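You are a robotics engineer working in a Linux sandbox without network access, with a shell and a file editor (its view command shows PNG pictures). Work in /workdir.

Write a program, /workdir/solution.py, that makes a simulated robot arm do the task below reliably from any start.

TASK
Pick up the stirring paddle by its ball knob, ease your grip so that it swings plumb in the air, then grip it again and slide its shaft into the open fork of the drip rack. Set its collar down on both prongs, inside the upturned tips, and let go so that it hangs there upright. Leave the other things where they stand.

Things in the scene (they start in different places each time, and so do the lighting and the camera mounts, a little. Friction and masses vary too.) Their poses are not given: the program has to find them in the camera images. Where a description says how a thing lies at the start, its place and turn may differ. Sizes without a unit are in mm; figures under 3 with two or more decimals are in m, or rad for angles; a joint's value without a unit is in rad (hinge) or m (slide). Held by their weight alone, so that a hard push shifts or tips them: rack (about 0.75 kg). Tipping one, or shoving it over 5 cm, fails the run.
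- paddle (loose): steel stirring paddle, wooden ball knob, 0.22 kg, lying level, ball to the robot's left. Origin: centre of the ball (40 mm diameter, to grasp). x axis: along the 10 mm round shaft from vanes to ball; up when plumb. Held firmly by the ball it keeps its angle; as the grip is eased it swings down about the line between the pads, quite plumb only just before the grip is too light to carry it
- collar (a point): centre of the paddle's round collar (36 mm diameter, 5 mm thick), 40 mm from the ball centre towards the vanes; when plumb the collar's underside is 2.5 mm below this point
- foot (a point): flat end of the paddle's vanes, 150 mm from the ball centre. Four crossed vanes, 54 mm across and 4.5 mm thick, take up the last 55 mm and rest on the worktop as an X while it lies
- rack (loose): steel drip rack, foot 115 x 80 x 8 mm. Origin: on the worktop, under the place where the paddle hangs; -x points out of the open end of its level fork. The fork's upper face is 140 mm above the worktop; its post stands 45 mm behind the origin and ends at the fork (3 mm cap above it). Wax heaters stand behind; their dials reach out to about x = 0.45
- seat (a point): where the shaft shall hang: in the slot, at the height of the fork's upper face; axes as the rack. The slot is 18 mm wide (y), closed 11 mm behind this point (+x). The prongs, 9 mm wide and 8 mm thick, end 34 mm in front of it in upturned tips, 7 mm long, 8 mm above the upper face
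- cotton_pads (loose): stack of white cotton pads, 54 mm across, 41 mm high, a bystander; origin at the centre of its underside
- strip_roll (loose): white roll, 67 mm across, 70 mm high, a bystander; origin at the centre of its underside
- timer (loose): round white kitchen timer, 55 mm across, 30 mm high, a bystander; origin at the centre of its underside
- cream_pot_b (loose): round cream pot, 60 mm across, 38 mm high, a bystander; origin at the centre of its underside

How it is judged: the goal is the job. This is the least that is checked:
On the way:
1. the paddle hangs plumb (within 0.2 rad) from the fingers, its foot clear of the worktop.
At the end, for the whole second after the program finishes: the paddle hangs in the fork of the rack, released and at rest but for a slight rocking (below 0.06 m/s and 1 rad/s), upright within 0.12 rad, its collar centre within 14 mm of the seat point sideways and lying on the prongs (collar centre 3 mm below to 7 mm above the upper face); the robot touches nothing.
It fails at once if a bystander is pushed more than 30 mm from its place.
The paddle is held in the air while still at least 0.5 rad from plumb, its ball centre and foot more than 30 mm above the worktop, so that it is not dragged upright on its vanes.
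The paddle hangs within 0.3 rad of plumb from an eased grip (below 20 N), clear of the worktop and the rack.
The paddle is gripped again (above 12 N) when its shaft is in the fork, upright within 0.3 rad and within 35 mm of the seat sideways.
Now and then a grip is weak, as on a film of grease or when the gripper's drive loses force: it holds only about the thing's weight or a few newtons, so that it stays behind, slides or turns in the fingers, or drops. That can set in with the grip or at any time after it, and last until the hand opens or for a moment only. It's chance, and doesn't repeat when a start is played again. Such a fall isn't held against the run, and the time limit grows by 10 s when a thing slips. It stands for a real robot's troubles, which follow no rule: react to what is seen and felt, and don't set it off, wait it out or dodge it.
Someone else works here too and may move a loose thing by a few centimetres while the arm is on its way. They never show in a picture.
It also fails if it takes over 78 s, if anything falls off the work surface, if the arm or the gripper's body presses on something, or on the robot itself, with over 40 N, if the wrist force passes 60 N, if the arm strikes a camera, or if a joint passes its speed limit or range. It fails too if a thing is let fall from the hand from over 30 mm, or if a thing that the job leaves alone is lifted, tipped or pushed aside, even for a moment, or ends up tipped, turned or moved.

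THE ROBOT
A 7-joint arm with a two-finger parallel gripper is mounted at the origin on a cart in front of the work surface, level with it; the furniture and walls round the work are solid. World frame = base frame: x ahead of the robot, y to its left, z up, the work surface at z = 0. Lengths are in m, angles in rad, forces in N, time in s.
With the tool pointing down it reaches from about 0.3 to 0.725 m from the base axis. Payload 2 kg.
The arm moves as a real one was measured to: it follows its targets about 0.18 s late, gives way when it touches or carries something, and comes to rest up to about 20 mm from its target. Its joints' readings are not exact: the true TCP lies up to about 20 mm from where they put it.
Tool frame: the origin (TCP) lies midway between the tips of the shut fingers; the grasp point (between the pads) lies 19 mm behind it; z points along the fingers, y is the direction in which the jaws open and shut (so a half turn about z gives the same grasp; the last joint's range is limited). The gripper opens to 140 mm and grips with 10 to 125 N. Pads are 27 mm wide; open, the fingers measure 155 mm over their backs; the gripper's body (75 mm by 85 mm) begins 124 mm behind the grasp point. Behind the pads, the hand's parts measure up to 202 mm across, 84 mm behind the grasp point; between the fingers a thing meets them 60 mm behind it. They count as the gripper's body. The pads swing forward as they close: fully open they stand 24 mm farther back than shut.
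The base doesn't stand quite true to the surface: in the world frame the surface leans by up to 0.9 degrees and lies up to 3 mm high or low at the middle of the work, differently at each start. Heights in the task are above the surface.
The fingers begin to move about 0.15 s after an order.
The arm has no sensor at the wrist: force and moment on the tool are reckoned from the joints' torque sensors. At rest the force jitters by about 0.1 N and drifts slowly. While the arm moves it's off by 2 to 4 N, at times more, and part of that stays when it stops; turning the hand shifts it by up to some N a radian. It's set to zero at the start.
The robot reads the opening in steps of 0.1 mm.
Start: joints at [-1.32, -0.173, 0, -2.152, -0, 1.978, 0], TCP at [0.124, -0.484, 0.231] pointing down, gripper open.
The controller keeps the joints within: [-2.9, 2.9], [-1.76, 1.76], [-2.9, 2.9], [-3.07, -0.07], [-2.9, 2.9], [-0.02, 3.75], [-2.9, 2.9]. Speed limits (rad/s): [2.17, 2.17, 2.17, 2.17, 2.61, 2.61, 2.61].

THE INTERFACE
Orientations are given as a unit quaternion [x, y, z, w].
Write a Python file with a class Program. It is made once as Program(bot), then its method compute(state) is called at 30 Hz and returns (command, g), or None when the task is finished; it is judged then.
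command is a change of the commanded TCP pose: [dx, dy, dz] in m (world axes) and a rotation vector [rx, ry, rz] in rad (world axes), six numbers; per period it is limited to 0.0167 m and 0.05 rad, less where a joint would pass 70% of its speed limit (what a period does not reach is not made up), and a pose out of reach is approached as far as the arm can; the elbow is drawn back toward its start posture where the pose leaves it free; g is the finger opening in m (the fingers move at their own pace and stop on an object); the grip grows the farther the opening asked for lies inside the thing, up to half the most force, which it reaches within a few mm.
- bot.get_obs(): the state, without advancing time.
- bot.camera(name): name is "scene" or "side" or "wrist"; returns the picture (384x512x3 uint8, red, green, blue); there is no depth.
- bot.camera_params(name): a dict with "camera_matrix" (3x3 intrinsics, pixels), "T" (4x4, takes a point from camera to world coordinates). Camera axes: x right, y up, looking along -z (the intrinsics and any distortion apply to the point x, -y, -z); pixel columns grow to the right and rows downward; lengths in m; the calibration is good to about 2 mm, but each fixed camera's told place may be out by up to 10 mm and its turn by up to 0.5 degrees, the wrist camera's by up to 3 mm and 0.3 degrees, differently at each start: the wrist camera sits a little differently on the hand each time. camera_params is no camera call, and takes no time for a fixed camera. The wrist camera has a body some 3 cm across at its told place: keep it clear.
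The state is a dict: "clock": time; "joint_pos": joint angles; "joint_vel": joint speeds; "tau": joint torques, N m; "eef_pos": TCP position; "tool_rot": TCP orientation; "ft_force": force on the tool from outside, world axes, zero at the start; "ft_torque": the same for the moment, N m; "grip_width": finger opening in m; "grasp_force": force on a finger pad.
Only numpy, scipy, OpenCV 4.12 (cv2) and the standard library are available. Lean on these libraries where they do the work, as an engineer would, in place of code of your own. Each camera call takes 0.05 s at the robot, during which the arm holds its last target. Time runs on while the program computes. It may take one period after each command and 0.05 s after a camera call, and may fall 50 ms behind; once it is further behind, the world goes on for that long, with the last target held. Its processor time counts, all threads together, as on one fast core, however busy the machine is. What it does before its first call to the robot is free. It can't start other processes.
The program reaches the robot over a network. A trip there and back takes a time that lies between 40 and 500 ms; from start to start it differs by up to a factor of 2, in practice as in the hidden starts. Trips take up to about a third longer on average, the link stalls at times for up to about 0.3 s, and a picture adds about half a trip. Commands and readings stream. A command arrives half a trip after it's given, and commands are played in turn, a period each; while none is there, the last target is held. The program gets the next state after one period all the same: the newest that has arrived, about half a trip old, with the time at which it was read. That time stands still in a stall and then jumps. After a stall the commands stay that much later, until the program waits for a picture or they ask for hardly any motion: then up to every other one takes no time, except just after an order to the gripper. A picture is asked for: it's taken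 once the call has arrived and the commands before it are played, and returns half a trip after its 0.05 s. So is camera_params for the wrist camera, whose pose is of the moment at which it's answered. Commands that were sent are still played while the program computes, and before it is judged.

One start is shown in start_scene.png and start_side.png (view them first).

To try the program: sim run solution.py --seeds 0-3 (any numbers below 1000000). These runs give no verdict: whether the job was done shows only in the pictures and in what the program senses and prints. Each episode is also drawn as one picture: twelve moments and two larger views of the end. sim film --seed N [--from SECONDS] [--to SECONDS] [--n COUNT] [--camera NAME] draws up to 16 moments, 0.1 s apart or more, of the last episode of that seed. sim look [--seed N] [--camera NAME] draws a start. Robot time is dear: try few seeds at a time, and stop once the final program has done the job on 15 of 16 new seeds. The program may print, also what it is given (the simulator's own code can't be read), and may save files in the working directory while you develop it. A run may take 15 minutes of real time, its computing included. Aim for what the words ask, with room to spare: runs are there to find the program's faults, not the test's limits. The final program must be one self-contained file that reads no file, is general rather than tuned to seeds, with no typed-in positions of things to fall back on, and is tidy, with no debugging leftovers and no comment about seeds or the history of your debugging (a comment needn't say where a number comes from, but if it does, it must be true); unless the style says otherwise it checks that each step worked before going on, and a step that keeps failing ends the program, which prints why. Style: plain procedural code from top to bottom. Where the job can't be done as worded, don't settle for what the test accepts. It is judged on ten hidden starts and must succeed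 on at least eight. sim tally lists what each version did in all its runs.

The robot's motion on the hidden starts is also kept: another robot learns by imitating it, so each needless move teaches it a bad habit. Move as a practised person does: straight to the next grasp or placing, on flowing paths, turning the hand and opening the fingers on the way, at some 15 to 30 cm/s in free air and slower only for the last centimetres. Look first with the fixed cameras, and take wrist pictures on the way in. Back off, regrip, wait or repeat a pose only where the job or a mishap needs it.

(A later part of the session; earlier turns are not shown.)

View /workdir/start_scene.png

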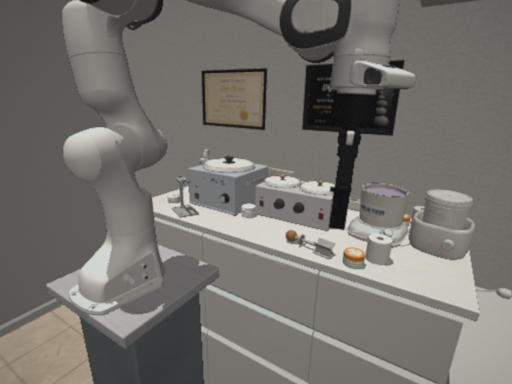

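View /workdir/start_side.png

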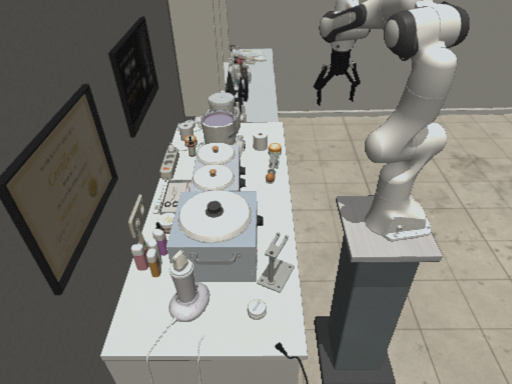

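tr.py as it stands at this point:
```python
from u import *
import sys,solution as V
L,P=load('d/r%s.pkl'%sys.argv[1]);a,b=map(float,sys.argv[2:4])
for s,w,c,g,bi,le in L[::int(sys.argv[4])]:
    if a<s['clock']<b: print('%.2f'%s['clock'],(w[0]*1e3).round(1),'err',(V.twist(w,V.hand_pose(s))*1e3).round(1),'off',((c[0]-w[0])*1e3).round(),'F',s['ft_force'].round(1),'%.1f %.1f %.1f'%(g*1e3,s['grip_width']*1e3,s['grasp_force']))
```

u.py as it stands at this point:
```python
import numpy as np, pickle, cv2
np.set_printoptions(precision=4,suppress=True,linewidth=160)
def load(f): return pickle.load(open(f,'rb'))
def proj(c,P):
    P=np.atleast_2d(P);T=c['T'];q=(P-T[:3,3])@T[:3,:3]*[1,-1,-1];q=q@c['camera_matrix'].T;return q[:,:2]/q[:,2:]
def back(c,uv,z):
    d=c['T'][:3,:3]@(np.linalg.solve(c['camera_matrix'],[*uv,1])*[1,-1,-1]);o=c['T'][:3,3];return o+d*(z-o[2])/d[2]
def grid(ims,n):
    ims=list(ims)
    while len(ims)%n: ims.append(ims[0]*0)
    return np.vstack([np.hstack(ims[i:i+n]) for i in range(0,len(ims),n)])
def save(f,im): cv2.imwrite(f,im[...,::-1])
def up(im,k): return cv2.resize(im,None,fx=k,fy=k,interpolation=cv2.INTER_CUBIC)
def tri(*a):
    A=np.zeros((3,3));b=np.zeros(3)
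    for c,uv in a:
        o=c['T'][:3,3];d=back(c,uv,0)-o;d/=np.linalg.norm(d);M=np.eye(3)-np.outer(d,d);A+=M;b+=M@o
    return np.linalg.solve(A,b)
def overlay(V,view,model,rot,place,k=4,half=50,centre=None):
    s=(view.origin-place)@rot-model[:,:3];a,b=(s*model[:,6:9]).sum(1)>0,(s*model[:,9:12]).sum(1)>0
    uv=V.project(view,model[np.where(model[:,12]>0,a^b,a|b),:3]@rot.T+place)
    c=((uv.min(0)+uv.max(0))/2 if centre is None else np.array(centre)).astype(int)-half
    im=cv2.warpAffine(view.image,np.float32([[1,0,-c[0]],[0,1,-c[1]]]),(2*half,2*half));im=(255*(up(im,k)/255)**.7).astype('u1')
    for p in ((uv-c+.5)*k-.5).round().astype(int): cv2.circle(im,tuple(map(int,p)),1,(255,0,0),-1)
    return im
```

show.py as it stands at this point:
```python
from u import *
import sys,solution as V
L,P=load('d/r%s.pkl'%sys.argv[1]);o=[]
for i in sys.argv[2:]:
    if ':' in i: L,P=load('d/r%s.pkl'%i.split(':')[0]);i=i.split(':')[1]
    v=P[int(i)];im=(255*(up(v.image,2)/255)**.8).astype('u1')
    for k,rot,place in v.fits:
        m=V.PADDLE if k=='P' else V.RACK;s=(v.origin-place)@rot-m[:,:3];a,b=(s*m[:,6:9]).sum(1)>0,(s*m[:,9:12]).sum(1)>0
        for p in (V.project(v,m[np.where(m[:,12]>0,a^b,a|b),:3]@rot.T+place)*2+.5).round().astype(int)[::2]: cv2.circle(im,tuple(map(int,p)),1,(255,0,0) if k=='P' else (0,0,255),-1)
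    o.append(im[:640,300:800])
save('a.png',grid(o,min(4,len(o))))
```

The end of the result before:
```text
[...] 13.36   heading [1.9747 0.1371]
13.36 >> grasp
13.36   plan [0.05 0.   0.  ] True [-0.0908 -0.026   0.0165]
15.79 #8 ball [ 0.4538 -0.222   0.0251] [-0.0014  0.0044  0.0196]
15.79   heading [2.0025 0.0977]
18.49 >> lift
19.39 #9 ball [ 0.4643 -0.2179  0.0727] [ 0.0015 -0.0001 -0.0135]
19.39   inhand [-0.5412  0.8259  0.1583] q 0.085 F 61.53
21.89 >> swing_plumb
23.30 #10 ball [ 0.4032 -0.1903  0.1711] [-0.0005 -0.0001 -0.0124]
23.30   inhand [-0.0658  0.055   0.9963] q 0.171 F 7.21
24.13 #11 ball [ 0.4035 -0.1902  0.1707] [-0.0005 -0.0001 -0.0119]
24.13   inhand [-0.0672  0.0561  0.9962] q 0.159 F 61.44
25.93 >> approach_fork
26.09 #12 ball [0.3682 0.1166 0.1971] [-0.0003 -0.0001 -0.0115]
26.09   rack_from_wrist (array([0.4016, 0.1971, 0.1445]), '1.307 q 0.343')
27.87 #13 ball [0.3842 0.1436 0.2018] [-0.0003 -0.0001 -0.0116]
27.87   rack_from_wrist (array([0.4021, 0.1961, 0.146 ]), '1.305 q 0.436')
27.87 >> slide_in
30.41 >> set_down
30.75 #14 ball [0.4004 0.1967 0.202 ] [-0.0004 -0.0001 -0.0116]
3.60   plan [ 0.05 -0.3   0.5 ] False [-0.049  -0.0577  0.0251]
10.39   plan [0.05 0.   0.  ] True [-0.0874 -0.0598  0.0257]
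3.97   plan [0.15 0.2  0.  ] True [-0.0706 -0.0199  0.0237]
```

```bash
cd /workdir; python3 tr.py 18 3.7 20 6 | cut -c1-170; python3 tr.py 18 27.5 32.5 4; echo; python3 tr.py 7 4 8.5 4; python3 -c "
from u import *
L,P=load('d/r16.pkl');print([(round(l[0]['clock'],2),l[0]['ft_force'].round(),round(l[0]['grip_width'],3)) for l in L if np.linalg.norm(l[0]['ft_force'])>8])"; python3 show.py 18 3 5 6 7 8 9 16:3 7:3
```

View /workdir/a.png

```text
4.11 [ 465.4 -227.   114.5] err [  4.9  -1.1  -1.8  24.8  40.5 -38.6] off [ 7. -2.  4.] F [-1.3 -1.3  0.4] 54.0 80.0 0.0
4.30 [ 465.1 -223.2  103.1] err [  10.5   -6.9   10.9   55.1  108.8 -118.5] off [ 7. -3.  5.] F [-1.1 -1.7  1.4] 54.0 54.1 0.0
4.51 [ 473.4 -224.9   85.2] err [   7.7   -6.9   24.    68.6  144.1 -157.4] off [ 5. -5.  5.] F [-0.2 -1.1  0.5] 54.0 54.0 0.0
4.70 [ 481.2 -226.5   68.4] err [   4.2   -5.1   26.7   71.8  144.6 -165.3] off [ 5. -6.  6.] F [ 0.3 -0.5  0.8] 54.0 54.0 0.0
4.91 [ 484.1 -231.1  101.8] err [  5.1  -2.1 -14.8 -33.3 -77.5  76.1] off [-4.  2. -1.] F [-7.2  1.  11.6] 54.0 54.0 5.0
5.10 [ 477.8 -229.2  129.2] err [  8.9  -1.4 -45.  -47.  -94.6 101.7] off [-4.  4. -1.] F [-1.8 -3.4 -1.7] 54.0 54.0 0.0
5.31 [ 475.8 -228.5  137.7] err [  7.6   3.9 -43.4 -11.  -41.9  57.7] off [-4.  3. -0.] F [ 1.4 -3.5 -1.2] 54.0 54.0 0.0
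5.51 [ 475.8 -228.5  137.7] err [  7.2   3.7 -19.5  -8.3 -36.   45.7] off [-4.  3. -0.] F [ 0.1 -2.7 -0.1] 54.0 54.0 0.0
5.71 [ 475.8 -228.5  137.7] err [  5.1   1.2 -11.8 -13.  -37.5  41.1] off [-4.  3. -0.] F [ 0.5 -1.7 -1.1] 54.0 54.0 0.0
5.91 [ 475.8 -228.5  137.7] err [  4.   -0.2 -12.  -13.5 -35.8  39.5] off [-4.  3. -0.] F [-0.7 -1.1 -1.5] 54.0 54.0 0.0
6.11 [ 475.5 -228.5  137.6] err [  4.3  -0.2 -11.7 -12.8 -33.3  37. ] off [-4.  3.  1.] F [-0.7 -1.2 -1.4] 80.0 54.0 0.0
6.53 [ 465.8 -225.7  132.7] err [ 14.1  -2.8  -6.7  10.   54.9 -50.3] off [ 2. -3. 11.] F [-0.4 -1.1 -1.5] 80.0 54.0 0.0
6.73 [ 455.3 -222.5  124. ] err [  26.8  -10.2    5.3   28.3  134.2 -131.7] off [ 1. -3. 13.] F [ 1.8 -1.5 -0.2] 80.0 80.0 0.0
6.93 [ 455.4 -222.3  121.5] err [ 18.6 -13.6   4.8   8.5  48.2 -52.4] off [-0. -4. 13.] F [ 1.5 -1.9 -0.1] 80.0 80.0 0.0
7.39 [ 455.3 -220.6  117.1] err [  1.8  -7.    1.7 -11.4 -13.9  18.4] off [-3. -2.  9.] F [-1.  -2.9  1.1] 54.0 80.0 0.0
7.58 [ 461.5 -220.8  103.6] err [ -5.1  -5.2  14.   -8.5 -12.9  17.6] off [ 3. -4. 17.] F [-0.3 -2.7 -0.2] 54.0 57.7 0.0
7.79 [ 470.3 -221.7   86. ] err [ -9.4  -0.7  31.2  -9.4 -30.   16.1] off [ 2. -3. 17.] F [-0.2 -2.7  1.4] 54.0 54.0 0.0
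7.99 [ 478.7 -222.7   69.3] err [-13.4   5.   36.8  -3.5 -44.1  18.1] off [ 1. -4. 16.] F [-0.5 -1.8  1. ] 54.0 54.0 0.0
8.19 [ 484.1 -223.2   58.5] err [-14.    7.9  28.8   4.3 -46.   20. ] off [-0. -5. 15.] F [-0.  -0.3  0.1] 54.0 54.0 0.0
8.39 [ 484.9 -223.3   56.9] err [ -8.2   6.2  14.5   2.2 -40.7  22.2] off [-0. -5. 15.] F [ 1.5 -2.2 -0.4] 54.0 54.0 0.0
8.58 [ 485.  -223.3   56.8] err [ -4.9   0.4   5.5  -7.1 -29.4  20.6] off [ 1. -6. 15.] F [ 0.8 -1.9  1.3] 54.0 54.0 0.0
8.95 [ 488.7 -223.7   51.2] err [ -5.3   0.4   9.9 -11.7 -26.4  24.9] off [ 1. -2. 12.] F [ 0.9 -2.5  0.1] 54.0 54.0 0.0
9.16 [ 495.3 -224.5   40.3] err [-10.4   2.6  19.9  -8.5 -31.9  20.4] off [ 1.  3. 10.] F [ 1.9 -3.4  0.1] 54.0 54.0 0.0
9.36 [ 502.  -225.2   28.5] err [-15.1   3.6  25.8  -9.8 -31.6  20.1] off [ 2.  5. 10.] F [ 0.4 -3.1  1.8] 54.0 54.0 0.0
9.56 [ 506.3 -225.7   20.3] err [-14.9   5.7  22.4  -4.3 -29.   23.2] off [ 3.  5. 10.] F [ 0.8 -3.1  0.6] 54.0 54.0 0.0
9.76 [ 506.9 -225.7   19. ] err [ -8.2   7.   11.2  -3.3 -25.   29.4] off [ 3.  3. 10.] F [-0.6 -1.4  0.7] 54.0 54.0 0.0
9.96 [ 506.9 -225.7   19. ] err [ -3.2   5.5   2.1  -4.4 -19.3  30.6] off [ 4. -0. 11.] F [-0.1 -1.2  1.2] 54.0 54.0 0.0
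10.16 [ 506.9 -225.7   19. ] err [ -1.1   2.2   0.2  -5.  -18.5  27.3] off [ 4. -3. 12.] F [ 0.1 -0.8  0.8] 52.9 54.0 0.2
10.35 [ 506.9 -225.7   19. ] err [  0.1  -1.2   1.8  -4.8 -22.8  21.2] off [ 4. -3. 12.] F [ 0.2 -0.8  0.6] 46.5 54.0 0.0
10.56 [ 506.9 -225.7   19. ] err [  0.5  -3.2   2.4  -3.5 -25.2  17. ] off [ 4. -3. 12.] F [ 0.2  0.4 -0.4] 40.1 50.1 0.0
10.76 [ 506.9 -225.7   19. ] err [  0.8  -2.4   2.1  -1.4 -25.8  17.2] off [ 4. -3. 12.] F [ 0.3  0.6 -0.8] 38.0 43.7 0.0
10.95 [ 506.7 -225.7   19.7] err [  1.4  -2.    1.4   0.3 -26.5  17. ] off [ 0. -4. 12.] F [-0.5  0.9  1.6] 38.0 38.5 13.3
11.16 [ 498.4 -225.7   22.6] err [ 10.   -2.   -1.5   2.  -27.4  16. ] off [ -7. -12.  11.] F [-0.4  0.4  1.6] 38.0 38.5 13.5
11.36 [ 483.4 -225.7   23.8] err [ 24.1  -3.7  -2.7   3.1 -27.9  12. ] off [ -8. -12.  10.] F [0.8 1.3 1.6] 38.0 38.5 13.5
11.55 [ 468.  -225.7   23.5] err [ 33.1 -10.8  -2.7   0.9 -26.1   2.6] off [-8. -9. 10.] F [ 1.8 -1.5  1.3] 38.0 38.5 13.5
11.76 [ 457.7 -225.7   22. ] err [ 27.8 -14.3  -1.5  -6.1 -24.2   7.1] off [-8. -6. 10.] F [ 2.1 -2.3  1.4] 38.0 38.5 13.5
11.96 [ 456.6 -225.7   21. ] err [ 12.9 -12.6  -0.9  -6.6 -23.6   7.6] off [-8. -1.  9.] F [ 1.2 -3.4  0.8] 38.0 38.5 13.5
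12.16 [ 456.6 -225.7   21. ] err [  3.6  -7.9  -1.2  -4.  -24.3   8.8] off [-8.  3. 10.] F [ 0.9 -3.6  1.4] 38.0 38.5 13.5
12.36 [ 456.6 -225.7   21. ] err [  2.   -3.4  -1.2  -4.6 -22.2  13.3] off [-8.  6. 11.] F [ 0.7 -3.4  1.2] 42.6 38.5 13.5
12.56 [ 456.6 -225.7   21. ] err [  1.7   0.6  -1.2  -6.1 -20.4  20.3] off [-8.  6. 11.] F [ 0.2 -2.1  1.6] 54.0 38.5 13.5
12.76 [ 456.6 -225.7   21. ] err [ -0.3   4.4  -3.1  -3.8 -16.   25.6] off [-8.  6. 11.] F [ 0.4 -2.3 -1.2] 54.0 48.6 0.0
12.96 [ 456.6 -225.7   21. ] err [  0.1   6.2  -3.1  -3.2 -16.1  28.6] off [-8.  6. 11.] F [ 1.5 -2.7  0.1] 54.0 54.0 0.2
13.16 [ 456.6 -225.7   21.1] err [ -0.1   5.9  -3.2  -3.5 -17.2  28.9] off [-7.  5. 13.] F [ 1.5 -2.6  0.6] 54.0 54.0 0.3
13.62 [ 456.6 -225.7   25.2] err [ -0.    5.9  -7.2 -24.5 -63.4  80.7] off [-6.  5. 14.] F [ 0.7 -2.8  0.6] 54.0 54.0 0.3
13.82 [ 456.3 -225.5   33.3] err [   0.5    4.1  -14.3  -56.4 -136.3  167.8] off [-6.  3. 15.] F [-0.1 -2.  -0.5] 54.0 54.0 0.0
14.03 [ 455.3 -224.8   42.9] err [   3.7    1.7  -19.6  -87.4 -201.   247.1] off [-6.  2. 15.] F [ 1.1 -2.1 -1.4] 54.0 54.0 0.0
14.22 [ 453.5 -223.5   51.1] err [   7.2   -4.1  -21.3 -128.2 -255.2  301.6] off [-8.  8. 11.] F [ 0.8 -3.1 -0.8] 54.0 54.0 0.0
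14.43 [ 451.4 -221.9   51.7] err [   5.8    3.   -19.5 -111.3 -252.6  295.2] off [-4.  4. 13.] F [ 1.6 -1.6 -0.8] 54.0 54.0 0.0
14.62 [ 451.4 -221.9   51.3] err [   0.6    6.1  -13.5  -79.1 -194.1  222. ] off [-5.  4. 13.] F [-0.2  0.2 -0.4] 54.0 54.0 0.0
14.82 [ 451.4 -221.9   51.3] err [   2.6    2.7   -8.2  -72.1 -174.7  186.2] off [-5.  4. 13.] F [-0.6 -1.5 -1.4] 54.0 54.0 0.0
15.03 [ 451.4 -221.9   51.3] err [   1.5    1.7   -8.4  -71.8 -171.6  181.3] off [-5.  5. 16.] F [-1.6 -1.2 -0.7] 54.0 54.0 0.0
15.22 [ 451.4 -221.9   51.3] err [   1.3    2.4   -8.6  -71.3 -170.2  183.4] off [-5.  5. 19.] F [-1.6 -1.7 -0.8] 54.0 54.0 0.0
15.42 [ 451.4 -221.9   51.3] err [   1.9    3.5   -8.2  -70.3 -168.5  186.8] off [-6.  4. 21.] F [-1.2 -2.  -1.4] 54.0 54.0 0.0
15.62 [ 451.4 -221.9   51.1] err [   2.6    2.5   -6.8  -69.6 -167.1  187.4] off [-7.  3. 23.] F [-1.3 -1.5 -0.3] 54.0 54.0 0.0
15.99 [ 452.1 -221.9   44.3] err [   1.7    0.6    3.   -69.  -167.1  181.5] off [-7.  3. 23.] F [-1.3 -0.6  0.5] 54.0 54.0 0.0
16.19 [ 453.2 -221.9   31.4] err [   0.6    0.4   16.   -68.3 -167.4  172.8] off [-7.  5. 23.] F [-0.6 -0.3  0.7] 54.0 54.0 0.0
16.38 [ 454.1 -221.8   18. ] err [  -1.9    1.2   26.   -64.3 -162.   164.2] off [-4.  2. 25.] F [-1.8 -1.6  0.4] 54.0 54.0 0.0
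16.59 [ 454.5 -221.6    9.8] err [  -4.9    3.4   22.2  -57.8 -151.   163.2] off [ 1. -2. 28.] F [ 0.1 -2.5  0.4] 54.0 54.0 0.0
16.78 [ 454.6 -221.6    9.1] err [  -0.4    0.2   12.8  -68.  -163.8  170.3] off [ 0. -5. 28.] F [ 0.6 -2.1  0.6] 54.0 54.0 0.0
16.99 [ 454.6 -221.6    9.1] err [  -0.6   -0.6    6.2  -70.  -163.6  179.2] off [-6. -1. 24.] F [ 0.6 -1.2  0. ] 54.0 54.0 0.0
17.19 [ 454.6 -221.6    9.1] err [  -1.7   -2.6    5.9  -70.3 -163.1  174.7] off [-7.  1. 22.] F [ 1.5 -0.7  1.5] 54.0 54.0 0.0
17.38 [ 454.6 -221.6    9.1] err [  -2.9   -2.4    4.1  -68.5 -160.1  174.1] off [-7.  2. 20.] F [ 1.2 -0.4  0.9] 54.0 54.0 0.0
17.59 [ 454.6 -221.6    9.1] err [  -3.6   -0.7    1.8  -65.9 -156.3  176.4] off [-5.  2. 19.] F [ 0.7 -2.   3.8] 54.0 54.0 1.2
17.79 [ 454.6 -221.6    9.1] err [  -3.5   -0.8    1.8  -65.9 -156.5  176.1] off [-4.  3. 19.] F [ 0.4 -1.5  3.4] 54.0 54.0 0.9
17.99 [ 454.6 -221.6    9.1] err [  -3.5   -0.7    1.8  -65.7 -156.5  176.2] off [-4.  3. 18.] F [ 0.4 -2.1  3.4] 47.6 54.0 0.9
18.19 [ 454.6 -221.6    9.1] err [  -3.7   -1.1    1.8  -65.7 -156.5  175.2] off [-4.  3. 18.] F [-3.4 -1.8  6.6] 38.0 51.1 2.6
18.38 [ 454.6 -221.6    9.1] err [  -7.    -4.     1.7  -62.6 -152.9  166.5] off [-4.  3. 18.] F [-10.8  -2.4  15.3] 30.0 41.7 7.5
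18.59 [ 454.6 -221.6   18.5] err [  -8.3   -5.    -7.3  -61.1 -151.7  163.3] off [ 1.  3. 22.] F [-8.4 -1.8 12.4] 30.0 36.0 61.8
18.79 [ 454.6 -221.6   50.1] err [  -7.3   -4.6  -38.4  -61.6 -152.8  164.7] off [ 4.  5. 22.] F [-1.2 -2.6  0.2] 30.0 36.0 61.4
18.98 [ 454.6 -221.6   69.1] err [   3.6   -0.1  -48.6  -62.6 -159.5  179.8] off [ 4.  5. 22.] F [ 1.4  0.3 -3.2] 30.0 36.0 61.4
19.19 [ 454.6 -221.6   69.1] err [  10.3    3.5  -23.1  -55.7 -159.   185.8] off [ 3.  5. 22.] F [ 1.6  0.2 -3. ] 30.0 35.9 61.5
19.55 [ 451.8 -219.9   83.6] err [  14.5    3.2  -22.3  -60.1 -170.8  256. ] off [-2.  4. 24.] F [ 1.6 -2.5 -4.1] 30.0 35.9 61.5
19.76 [ 443.3 -214.5  116.4] err [  20.9   -2.   -53.8  -69.2 -171.7  388.1] off [-11.   6.  18.] F [ 1.4 -1.3 -5.5] 30.0 35.9 61.6
19.95 [ 427.5 -204.6  149.4] err [  28.4   -6.6  -70.3  -73.3 -152.2  457.1] off [-12.   5.  18.] F [ 2.8  0.2 -4.6] 30.0 35.9 61.6
27.56 [387.3 143.  193.6] err [  -2.5   -4.4   -3.2 -140.7  -65.   191.7] off [-5. -0. 25.] F [ 0.2 -0.6 -3.6] 30.0 35.9 61.6
27.69 [387.6 143.2 194.1] err [  -2.6   -3.2   -3.5 -140.8  -65.7  191.8] off [-5.  0. 25.] F [ 0.  -1.2 -3.1] 30.0 35.9 61.6
28.08 [388.7 145.8 194.9] err [  -2.5   -3.2   -4.7 -139.5  -64.1  192. ] off [-4.  0. 25.] F [ 0.  -1.1 -2.2] 30.0 35.9 61.6
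28.22 [389.7 149.3 195. ] err [  -3.1   -6.7   -4.6 -140.4  -63.9  191.9] off [-5.  2. 25.] F [ 0.1 -1.5 -2.3] 30.0 35.9 61.6
28.34 [390.7 153.1 195. ] err [  -3.2   -9.1   -3.5 -140.9  -64.9  191.6] off [-6.  3. 25.] F [ 0.3 -1.2 -1.9] 30.0 35.9 61.6
28.48 [391.8 156.9 195. ] err [  -3.5   -9.    -2.9 -141.7  -66.2  194.8] off [-6.  4. 25.] F [ 1.1 -2.2 -2.9] 30.0 35.9 61.6
28.62 [392.8 160.7 195. ] err [  -4.5   -6.5   -3.  -142.6  -66.9  199.7] off [-5.  4. 25.] F [ 0.5 -2.  -3.6] 30.0 35.9 61.6
28.75 [393.2 162.2 195. ] err [  -4.5   -2.9   -3.2 -142.7  -67.   202.5] off [-5.  3. 25.] F [-0.2 -2.6 -3.3] 30.0 35.9 61.6
28.88 [393.3 162.6 195. ] err [  -3.4    0.4   -3.3 -142.6  -66.7  203.6] off [-3.  2. 25.] F [-1.2 -1.8 -3.3] 30.0 35.9 61.6
29.02 [393.3 162.7 195. ] err [  -2.     2.1   -3.4 -142.   -65.8  203.2] off [-2.  1. 25.] F [-0.8 -2.1 -3.5] 30.0 35.9 61.6
29.15 [393.7 163.9 195. ] err [  -0.8    0.7   -3.5 -141.   -64.5  201. ] off [-3.  2. 25.] F [-0.  -2.1 -2.9] 30.0 35.9 61.6
29.27 [394.5 167.  195. ] err [  -0.4   -3.5   -3.6 -140.2  -63.4  198.8] off [-3.  3. 25.] F [-0.2 -1.7 -2.9] 30.0 35.9 61.6
29.42 [395.5 170.7 195. ] err [  -1.2   -6.9   -3.7 -141.1  -62.   199.9] off [-3.  3. 25.] F [-0.1 -2.3 -2. ] 30.0 35.9 61.6
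29.54 [396.5 174.5 195. ] err [  -2.7   -7.7   -3.8 -142.3  -62.3  201.9] off [-3.  3. 25.] F [ 0.2 -1.5 -2.8] 30.0 35.9 61.6
29.68 [397.6 178.3 195. ] err [  -3.1   -6.8   -3.4 -142.   -64.6  203.3] off [-3.  3. 25.] F [ 0.2 -1.1 -3.4] 30.0 35.9 61.6
29.82 [398.6 182.  195. ] err [  -3.1   -6.4   -3.2 -141.7  -65.4  203.7] off [-3.  2. 25.] F [ 0.5 -2.2 -2.6] 30.0 35.9 61.6
29.95 [399.6 185.7 195. ] err [  -2.8   -6.5   -3.2 -141.5  -65.3  203.8] off [-2.  2. 25.] F [ 0.6 -1.9 -2.4] 30.0 35.9 61.6
30.08 [400.5 189.1 195. ] err [  -2.6   -6.4   -3.4 -141.3  -64.5  203.7] off [-2.  2. 25.] F [ 1.1 -2.8 -2.2] 30.0 35.9 61.6
30.22 [401.1 191.3 195. ] err [  -2.2   -5.1   -3.6 -141.2  -63.7  203.6] off [-2.  2. 25.] F [ 0.5 -2.3 -1.9] 30.0 35.9 61.6
30.35 [401.5 192.8 195. ] err [  -1.6   -3.1   -3.7 -141.1  -63.   203.7] off [-2.  1. 25.] F [ 0.3 -1.6 -2.3] 30.0 35.9 61.6
30.41 [401.6 193.1 195. ] err [  -1.3   -2.    -3.8 -141.1  -62.7  203.7] off [-1.  1. 25.] F [-0.3 -2.  -2.6] 30.0 35.9 61.6
30.85 [401.6 193.1 191.2] err [   0.     0.9   -0.6 -139.9  -57.9  200.6] off [ 4.  2. 22.] F [-0.1 -1.6 -2.5] 30.0 35.9 61.6
30.99 [401.6 193.1 187.8] err [   0.1    0.8    2.7 -139.6  -57.6  199.4] off [ 3.  0. 21.] F [-0.5 -1.7 -2.8] 30.0 35.9 61.6
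31.12 [401.6 193.1 185.2] err [   0.2   -0.2    4.  -139.8  -54.7  194.9] off [ 3. -0. 21.] F [-1.1 -2.2 -1.3] 30.0 35.9 61.6
31.26 [401.6 193.1 183.1] err [   0.1   -2.1    2.9 -142.5  -48.4  191.5] off [ 3.  0. 21.] F [-0.3 -2.1 -1. ] 30.0 35.9 61.6
31.39 [401.6 193.1 181.3] err [  -0.    -3.6    1.7 -146.4  -43.3  189.7] off [ 3.  1. 21.] F [-0.5 -2.9 -2.2] 30.0 35.9 61.6
31.52 [401.6 193.1 179.4] err [   0.1   -3.9    1.6 -148.4  -41.2  189. ] off [ 3.  2. 21.] F [-0.3 -3.1 -1.6] 30.0 35.9 61.6
31.66 [401.6 193.1 177.5] err [   0.3   -3.2    2.  -149.   -41.2  188.8] off [ 3.  3. 21.] F [ 0.5 -2.3 -0.6] 30.0 35.9 61.6
31.78 [401.6 193.1 175.7] err [   0.6   -2.3    2.7 -149.4  -41.9  188.9] off [ 3.  3. 21.] F [-0.8 -2.6  1.1] 30.0 35.9 61.7
31.93 [401.6 193.1 173.8] err [   0.7   -2.     4.6 -150.6  -43.2  188.9] off [ 2.  4. 21.] F [-1.3 -2.6  0.9] 30.0 35.9 61.7
31.93 [401.6 193.1 171.9] err [   0.7   -2.     6.4 -150.6  -43.2  188.9] off [ 3.  3. 21.] F [-1.3 -2.6  0.9] 30.0 35.9 61.7
32.18 [401.6 193.1 173. ] err [   0.7   -1.7    5.3 -152.3  -44.7  188.7] off [ 5.  5. 28.] F [-1.7 -2.6  2.5] 41.9 35.9 61.9
32.33 [401.6 193.1 174.5] err [   0.8   -1.7    3.8 -153.   -45.1  189. ] off [ 5.  6. 30.] F [-2.2 -2.5  3.6] 49.9 35.9 62.0
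32.46 [401.6 193.1 174.5] err [   0.7   -1.5    3.8 -153.7  -45.9  188.8] off [ 7.  8. 31.] F [-2.6 -2.1  3. ] 57.9 35.9 61.9

4.15 [ 467.8 -209.9  117.9] err [-3.9  4.3 -4.6  7.6  3.8  8.4] off [ 5. -2.  2.] F [-0.9  0.4 -0.7] 54.0 80.0 0.0
4.28 [ 462.9 -210.2  116.7] err [ 1.6  4.7 -3.1 15.3 16.2 12.6] off [ 4. -6.  3.] F [-0.9 -0.2 -1. ] 54.0 80.0 0.0
4.42 [ 454.6 -210.7  113.6] err [10.4  4.7  0.6 29.  38.1 18.2] off [ 4. -7.  4.] F [-0.8  0.3 -0.9] 54.0 74.1 0.0
4.54 [ 454.2 -212.2  102.5] err [12.1  2.  12.7 44.4 60.6 19. ] off [ 4. -7.  4.] F [-0.   1.5  0.6] 54.0 54.1 0.0
4.68 [ 456.6 -214.    90. ] err [10.2 -3.8 24.8 55.9 77.  15.5] off [ 5. -5.  5.] F [1.2 2.5 0.5] 54.0 54.0 0.0
4.82 [ 459.3 -215.7   77.3] err [ 6.  -6.7 31.9 59.  84.  16.8] off [ 6. -2.  5.] F [0.  0.1 3.8] 54.0 54.0 0.0
4.95 [ 461.8 -217.4   65.7] err [ 4.4 -4.8 32.8 58.  82.  21.8] off [ 5. -1.  4.] F [-0.1 -0.9  1.7] 54.0 54.0 0.0
5.08 [ 463.8 -218.7   56.4] err [ 4.7 -0.7 29.4 50.3 73.9 25.4] off [ 3. -0.  1.] F [0.1 0.1 2.5] 54.0 54.0 0.0
5.22 [ 465.  -219.5   50.4] err [ 3.8  1.3 24.1 36.2 58.8 23.2] off [ 2. -1.  1.] F [-0.9  0.2  0.7] 54.0 54.0 0.0
5.34 [ 465.3 -219.7   49. ] err [ 1.4  1.3 15.6 20.5 40.2 17. ] off [ 2. -1.  1.] F [-0.6 -0.2  0.6] 54.0 54.0 0.0
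5.47 [ 465.4 -219.7   48.8] err [-0.6  0.1  6.7  7.4 22.3  9.7] off [ 2. -0.  1.] F [ 0.3  2.  -0.6] 54.0 54.0 0.0
5.84 [ 466.4 -219.3   45.3] err [-3.3 -1.6  3.7  2.7 11.6  2.9] off [ 3. -1.  2.] F [-0.1  0.8  0.2] 54.0 54.0 0.0
5.97 [ 468.4 -218.9   38.3] err [-4.9 -1.6 10.7  2.7 11.   2. ] off [ 8. -3.  5.] F [-0.3  0.7  0.2] 54.0 54.0 0.0
6.11 [ 470.7 -218.8   29.6] err [-6.1 -2.  19.7  0.3  8.3  0.3] off [11. -4.  7.] F [-0.4  0.6  0.6] 54.0 54.0 0.0
6.23 [ 472.9 -219.1   20.9] err [-5.6 -2.2 27.7 -5.4  1.8 -1.1] off [10. -3.  7.] F [-0.7  0.8  0.5] 54.0 54.0 0.0
6.38 [ 474.5 -219.8   13.9] err [ -3.5  -1.8  30.3 -11.   -6.4  -1.5] off [ 9. -4.  7.] F [-1.8  0.8  2.1] 54.0 54.0 0.0
6.51 [ 475.3 -220.2   10.3] err [ -2.9  -0.7  25.8 -11.8  -8.4  -1.2] off [ 8. -5.  7.] F [-0.3  0.2  2.7] 54.0 54.0 0.0
6.64 [ 475.3 -220.3   10.2] err [-2.6 -0.8 17.  -9.5 -7.7 -1.8] off [ 7. -5.  7.] F [2.  0.2 3.3] 54.0 54.0 0.0
6.78 [ 475.3 -220.3   10.2] err [-2.8 -2.5  9.8 -6.4 -6.1 -4.6] off [ 7. -4.  7.] F [0.5 0.7 0.8] 54.0 54.0 0.0
6.92 [ 475.3 -220.3   10.2] err [-2.9 -3.8  5.7 -3.5 -4.1 -7.1] off [ 7. -3.  6.] F [0.9 0.2 1. ] 54.0 54.0 0.0
7.03 [ 475.3 -220.3   10.2] err [-2.4 -3.8  5.1 -3.4 -3.5 -6.6] off [ 8. -2.  6.] F [0.2 0.  1.1] 54.0 54.0 0.0
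7.18 [ 475.3 -220.3   10.2] err [-1.4 -2.9  5.4 -4.2 -4.  -3.9] off [ 9. -1.  4.] F [ 0.3 -0.1  1.4] 54.0 54.0 0.0
7.31 [ 475.3 -220.3   10.2] err [-1.  -2.   5.4 -4.6 -3.7 -2.1] off [ 9. -1.  3.] F [0.2 0.1 1.8] 54.0 54.0 0.0
7.44 [ 475.3 -220.3   10.2] err [-0.7 -0.9  5.1 -4.4 -3.5 -2.3] off [ 9. -1.  2.] F [0.4 0.5 1.8] 54.0 54.0 0.0
7.58 [ 475.3 -220.3   10.2] err [-0.5  0.1  4.3 -3.7 -2.8 -2.4] off [ 9. -0.  1.] F [0.  0.2 2.1] 54.0 54.0 0.0
7.72 [ 475.3 -220.3   10.2] err [-0.4  0.8  3.  -3.  -2.4 -2.4] off [ 9. -1. -0.] F [0.1 0.5 2.6] 54.0 54.0 0.0
7.84 [ 475.3 -220.3   10.2] err [-0.4  1.   1.8 -2.5 -2.  -2. ] off [ 9. -1. -0.] F [0.5 0.7 2. ] 49.2 54.0 0.0
7.97 [ 475.3 -220.3   10.2] err [-0.3  1.   0.6 -2.1 -1.6 -2. ] off [ 9. -1. -0.] F [0.  0.8 2.2] 42.8 54.0 0.0
8.11 [ 475.3 -220.3   10.2] err [-0.3  0.5  0.2 -2.2 -1.3 -2.6] off [ 9. -1. -0.] F [-5.   1.5  7.5] 36.4 51.5 2.9
8.22 [ 475.3 -220.3   10.2] err [-2.3 -0.6  0.1 -2.4  1.7 -5.5] off [ 9. -1. -0.] F [-8.4  2.6  9.1] 30.0 46.4 4.8
8.37 [ 475.3 -220.3   10.2] err [-2.5 -1.6  0.4 -3.2  1.5 -6.9] off [ 9. -1. -0.] F [-3.3 -0.4  6. ] 30.0 39.2 7.7
[(7.47, array([-8.,  2.,  9.]), 0.049), (7.51, array([-7.,  2.,  7.]), 0.048), (7.55, array([-7.,  2.,  5.]), 0.047), (7.58, array([-8.,  1.,  8.]), 0.046), (7.62, array([-7.,  1.,  6.]), 0.045), (7.65, array([-7.,  2.,  6.]), 0.044), (7.68, array([-8.,  2.,  6.]), 0.043), (7.72, array([-8.,  2.,  7.]), 0.042), (7.75, array([-8.,  2.,  7.]), 0.04), (7.78, array([-7.,  2.,  7.]), 0.039), (7.82, array([-7.,  2.,  6.]), 0.039), (7.85, array([-7.,  1.,  6.]), 0.039), (7.88, array([-6.,  1.,  6.]), 0.039), (7.92, array([-6.,  1.,  6.]), 0.039), (7.94, array([-6.,  1.,  6.]), 0.039), (7.94, array([-6.,  1.,  6.]), 0.039), (7.94, array([-6.,  1.,  6.]), 0.039), (7.94, array([-6.,  1.,  6.]), 0.039), (7.94, array([-6.,  1.,  6.]), 0.039), (27.2, array([-7., -3.,  4.]), 0.055), (27.3, array([-12.,   1.,  -1.]), 0.066), (27.33, array([-13.,   0.,  -3.]), 0.074)]
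```

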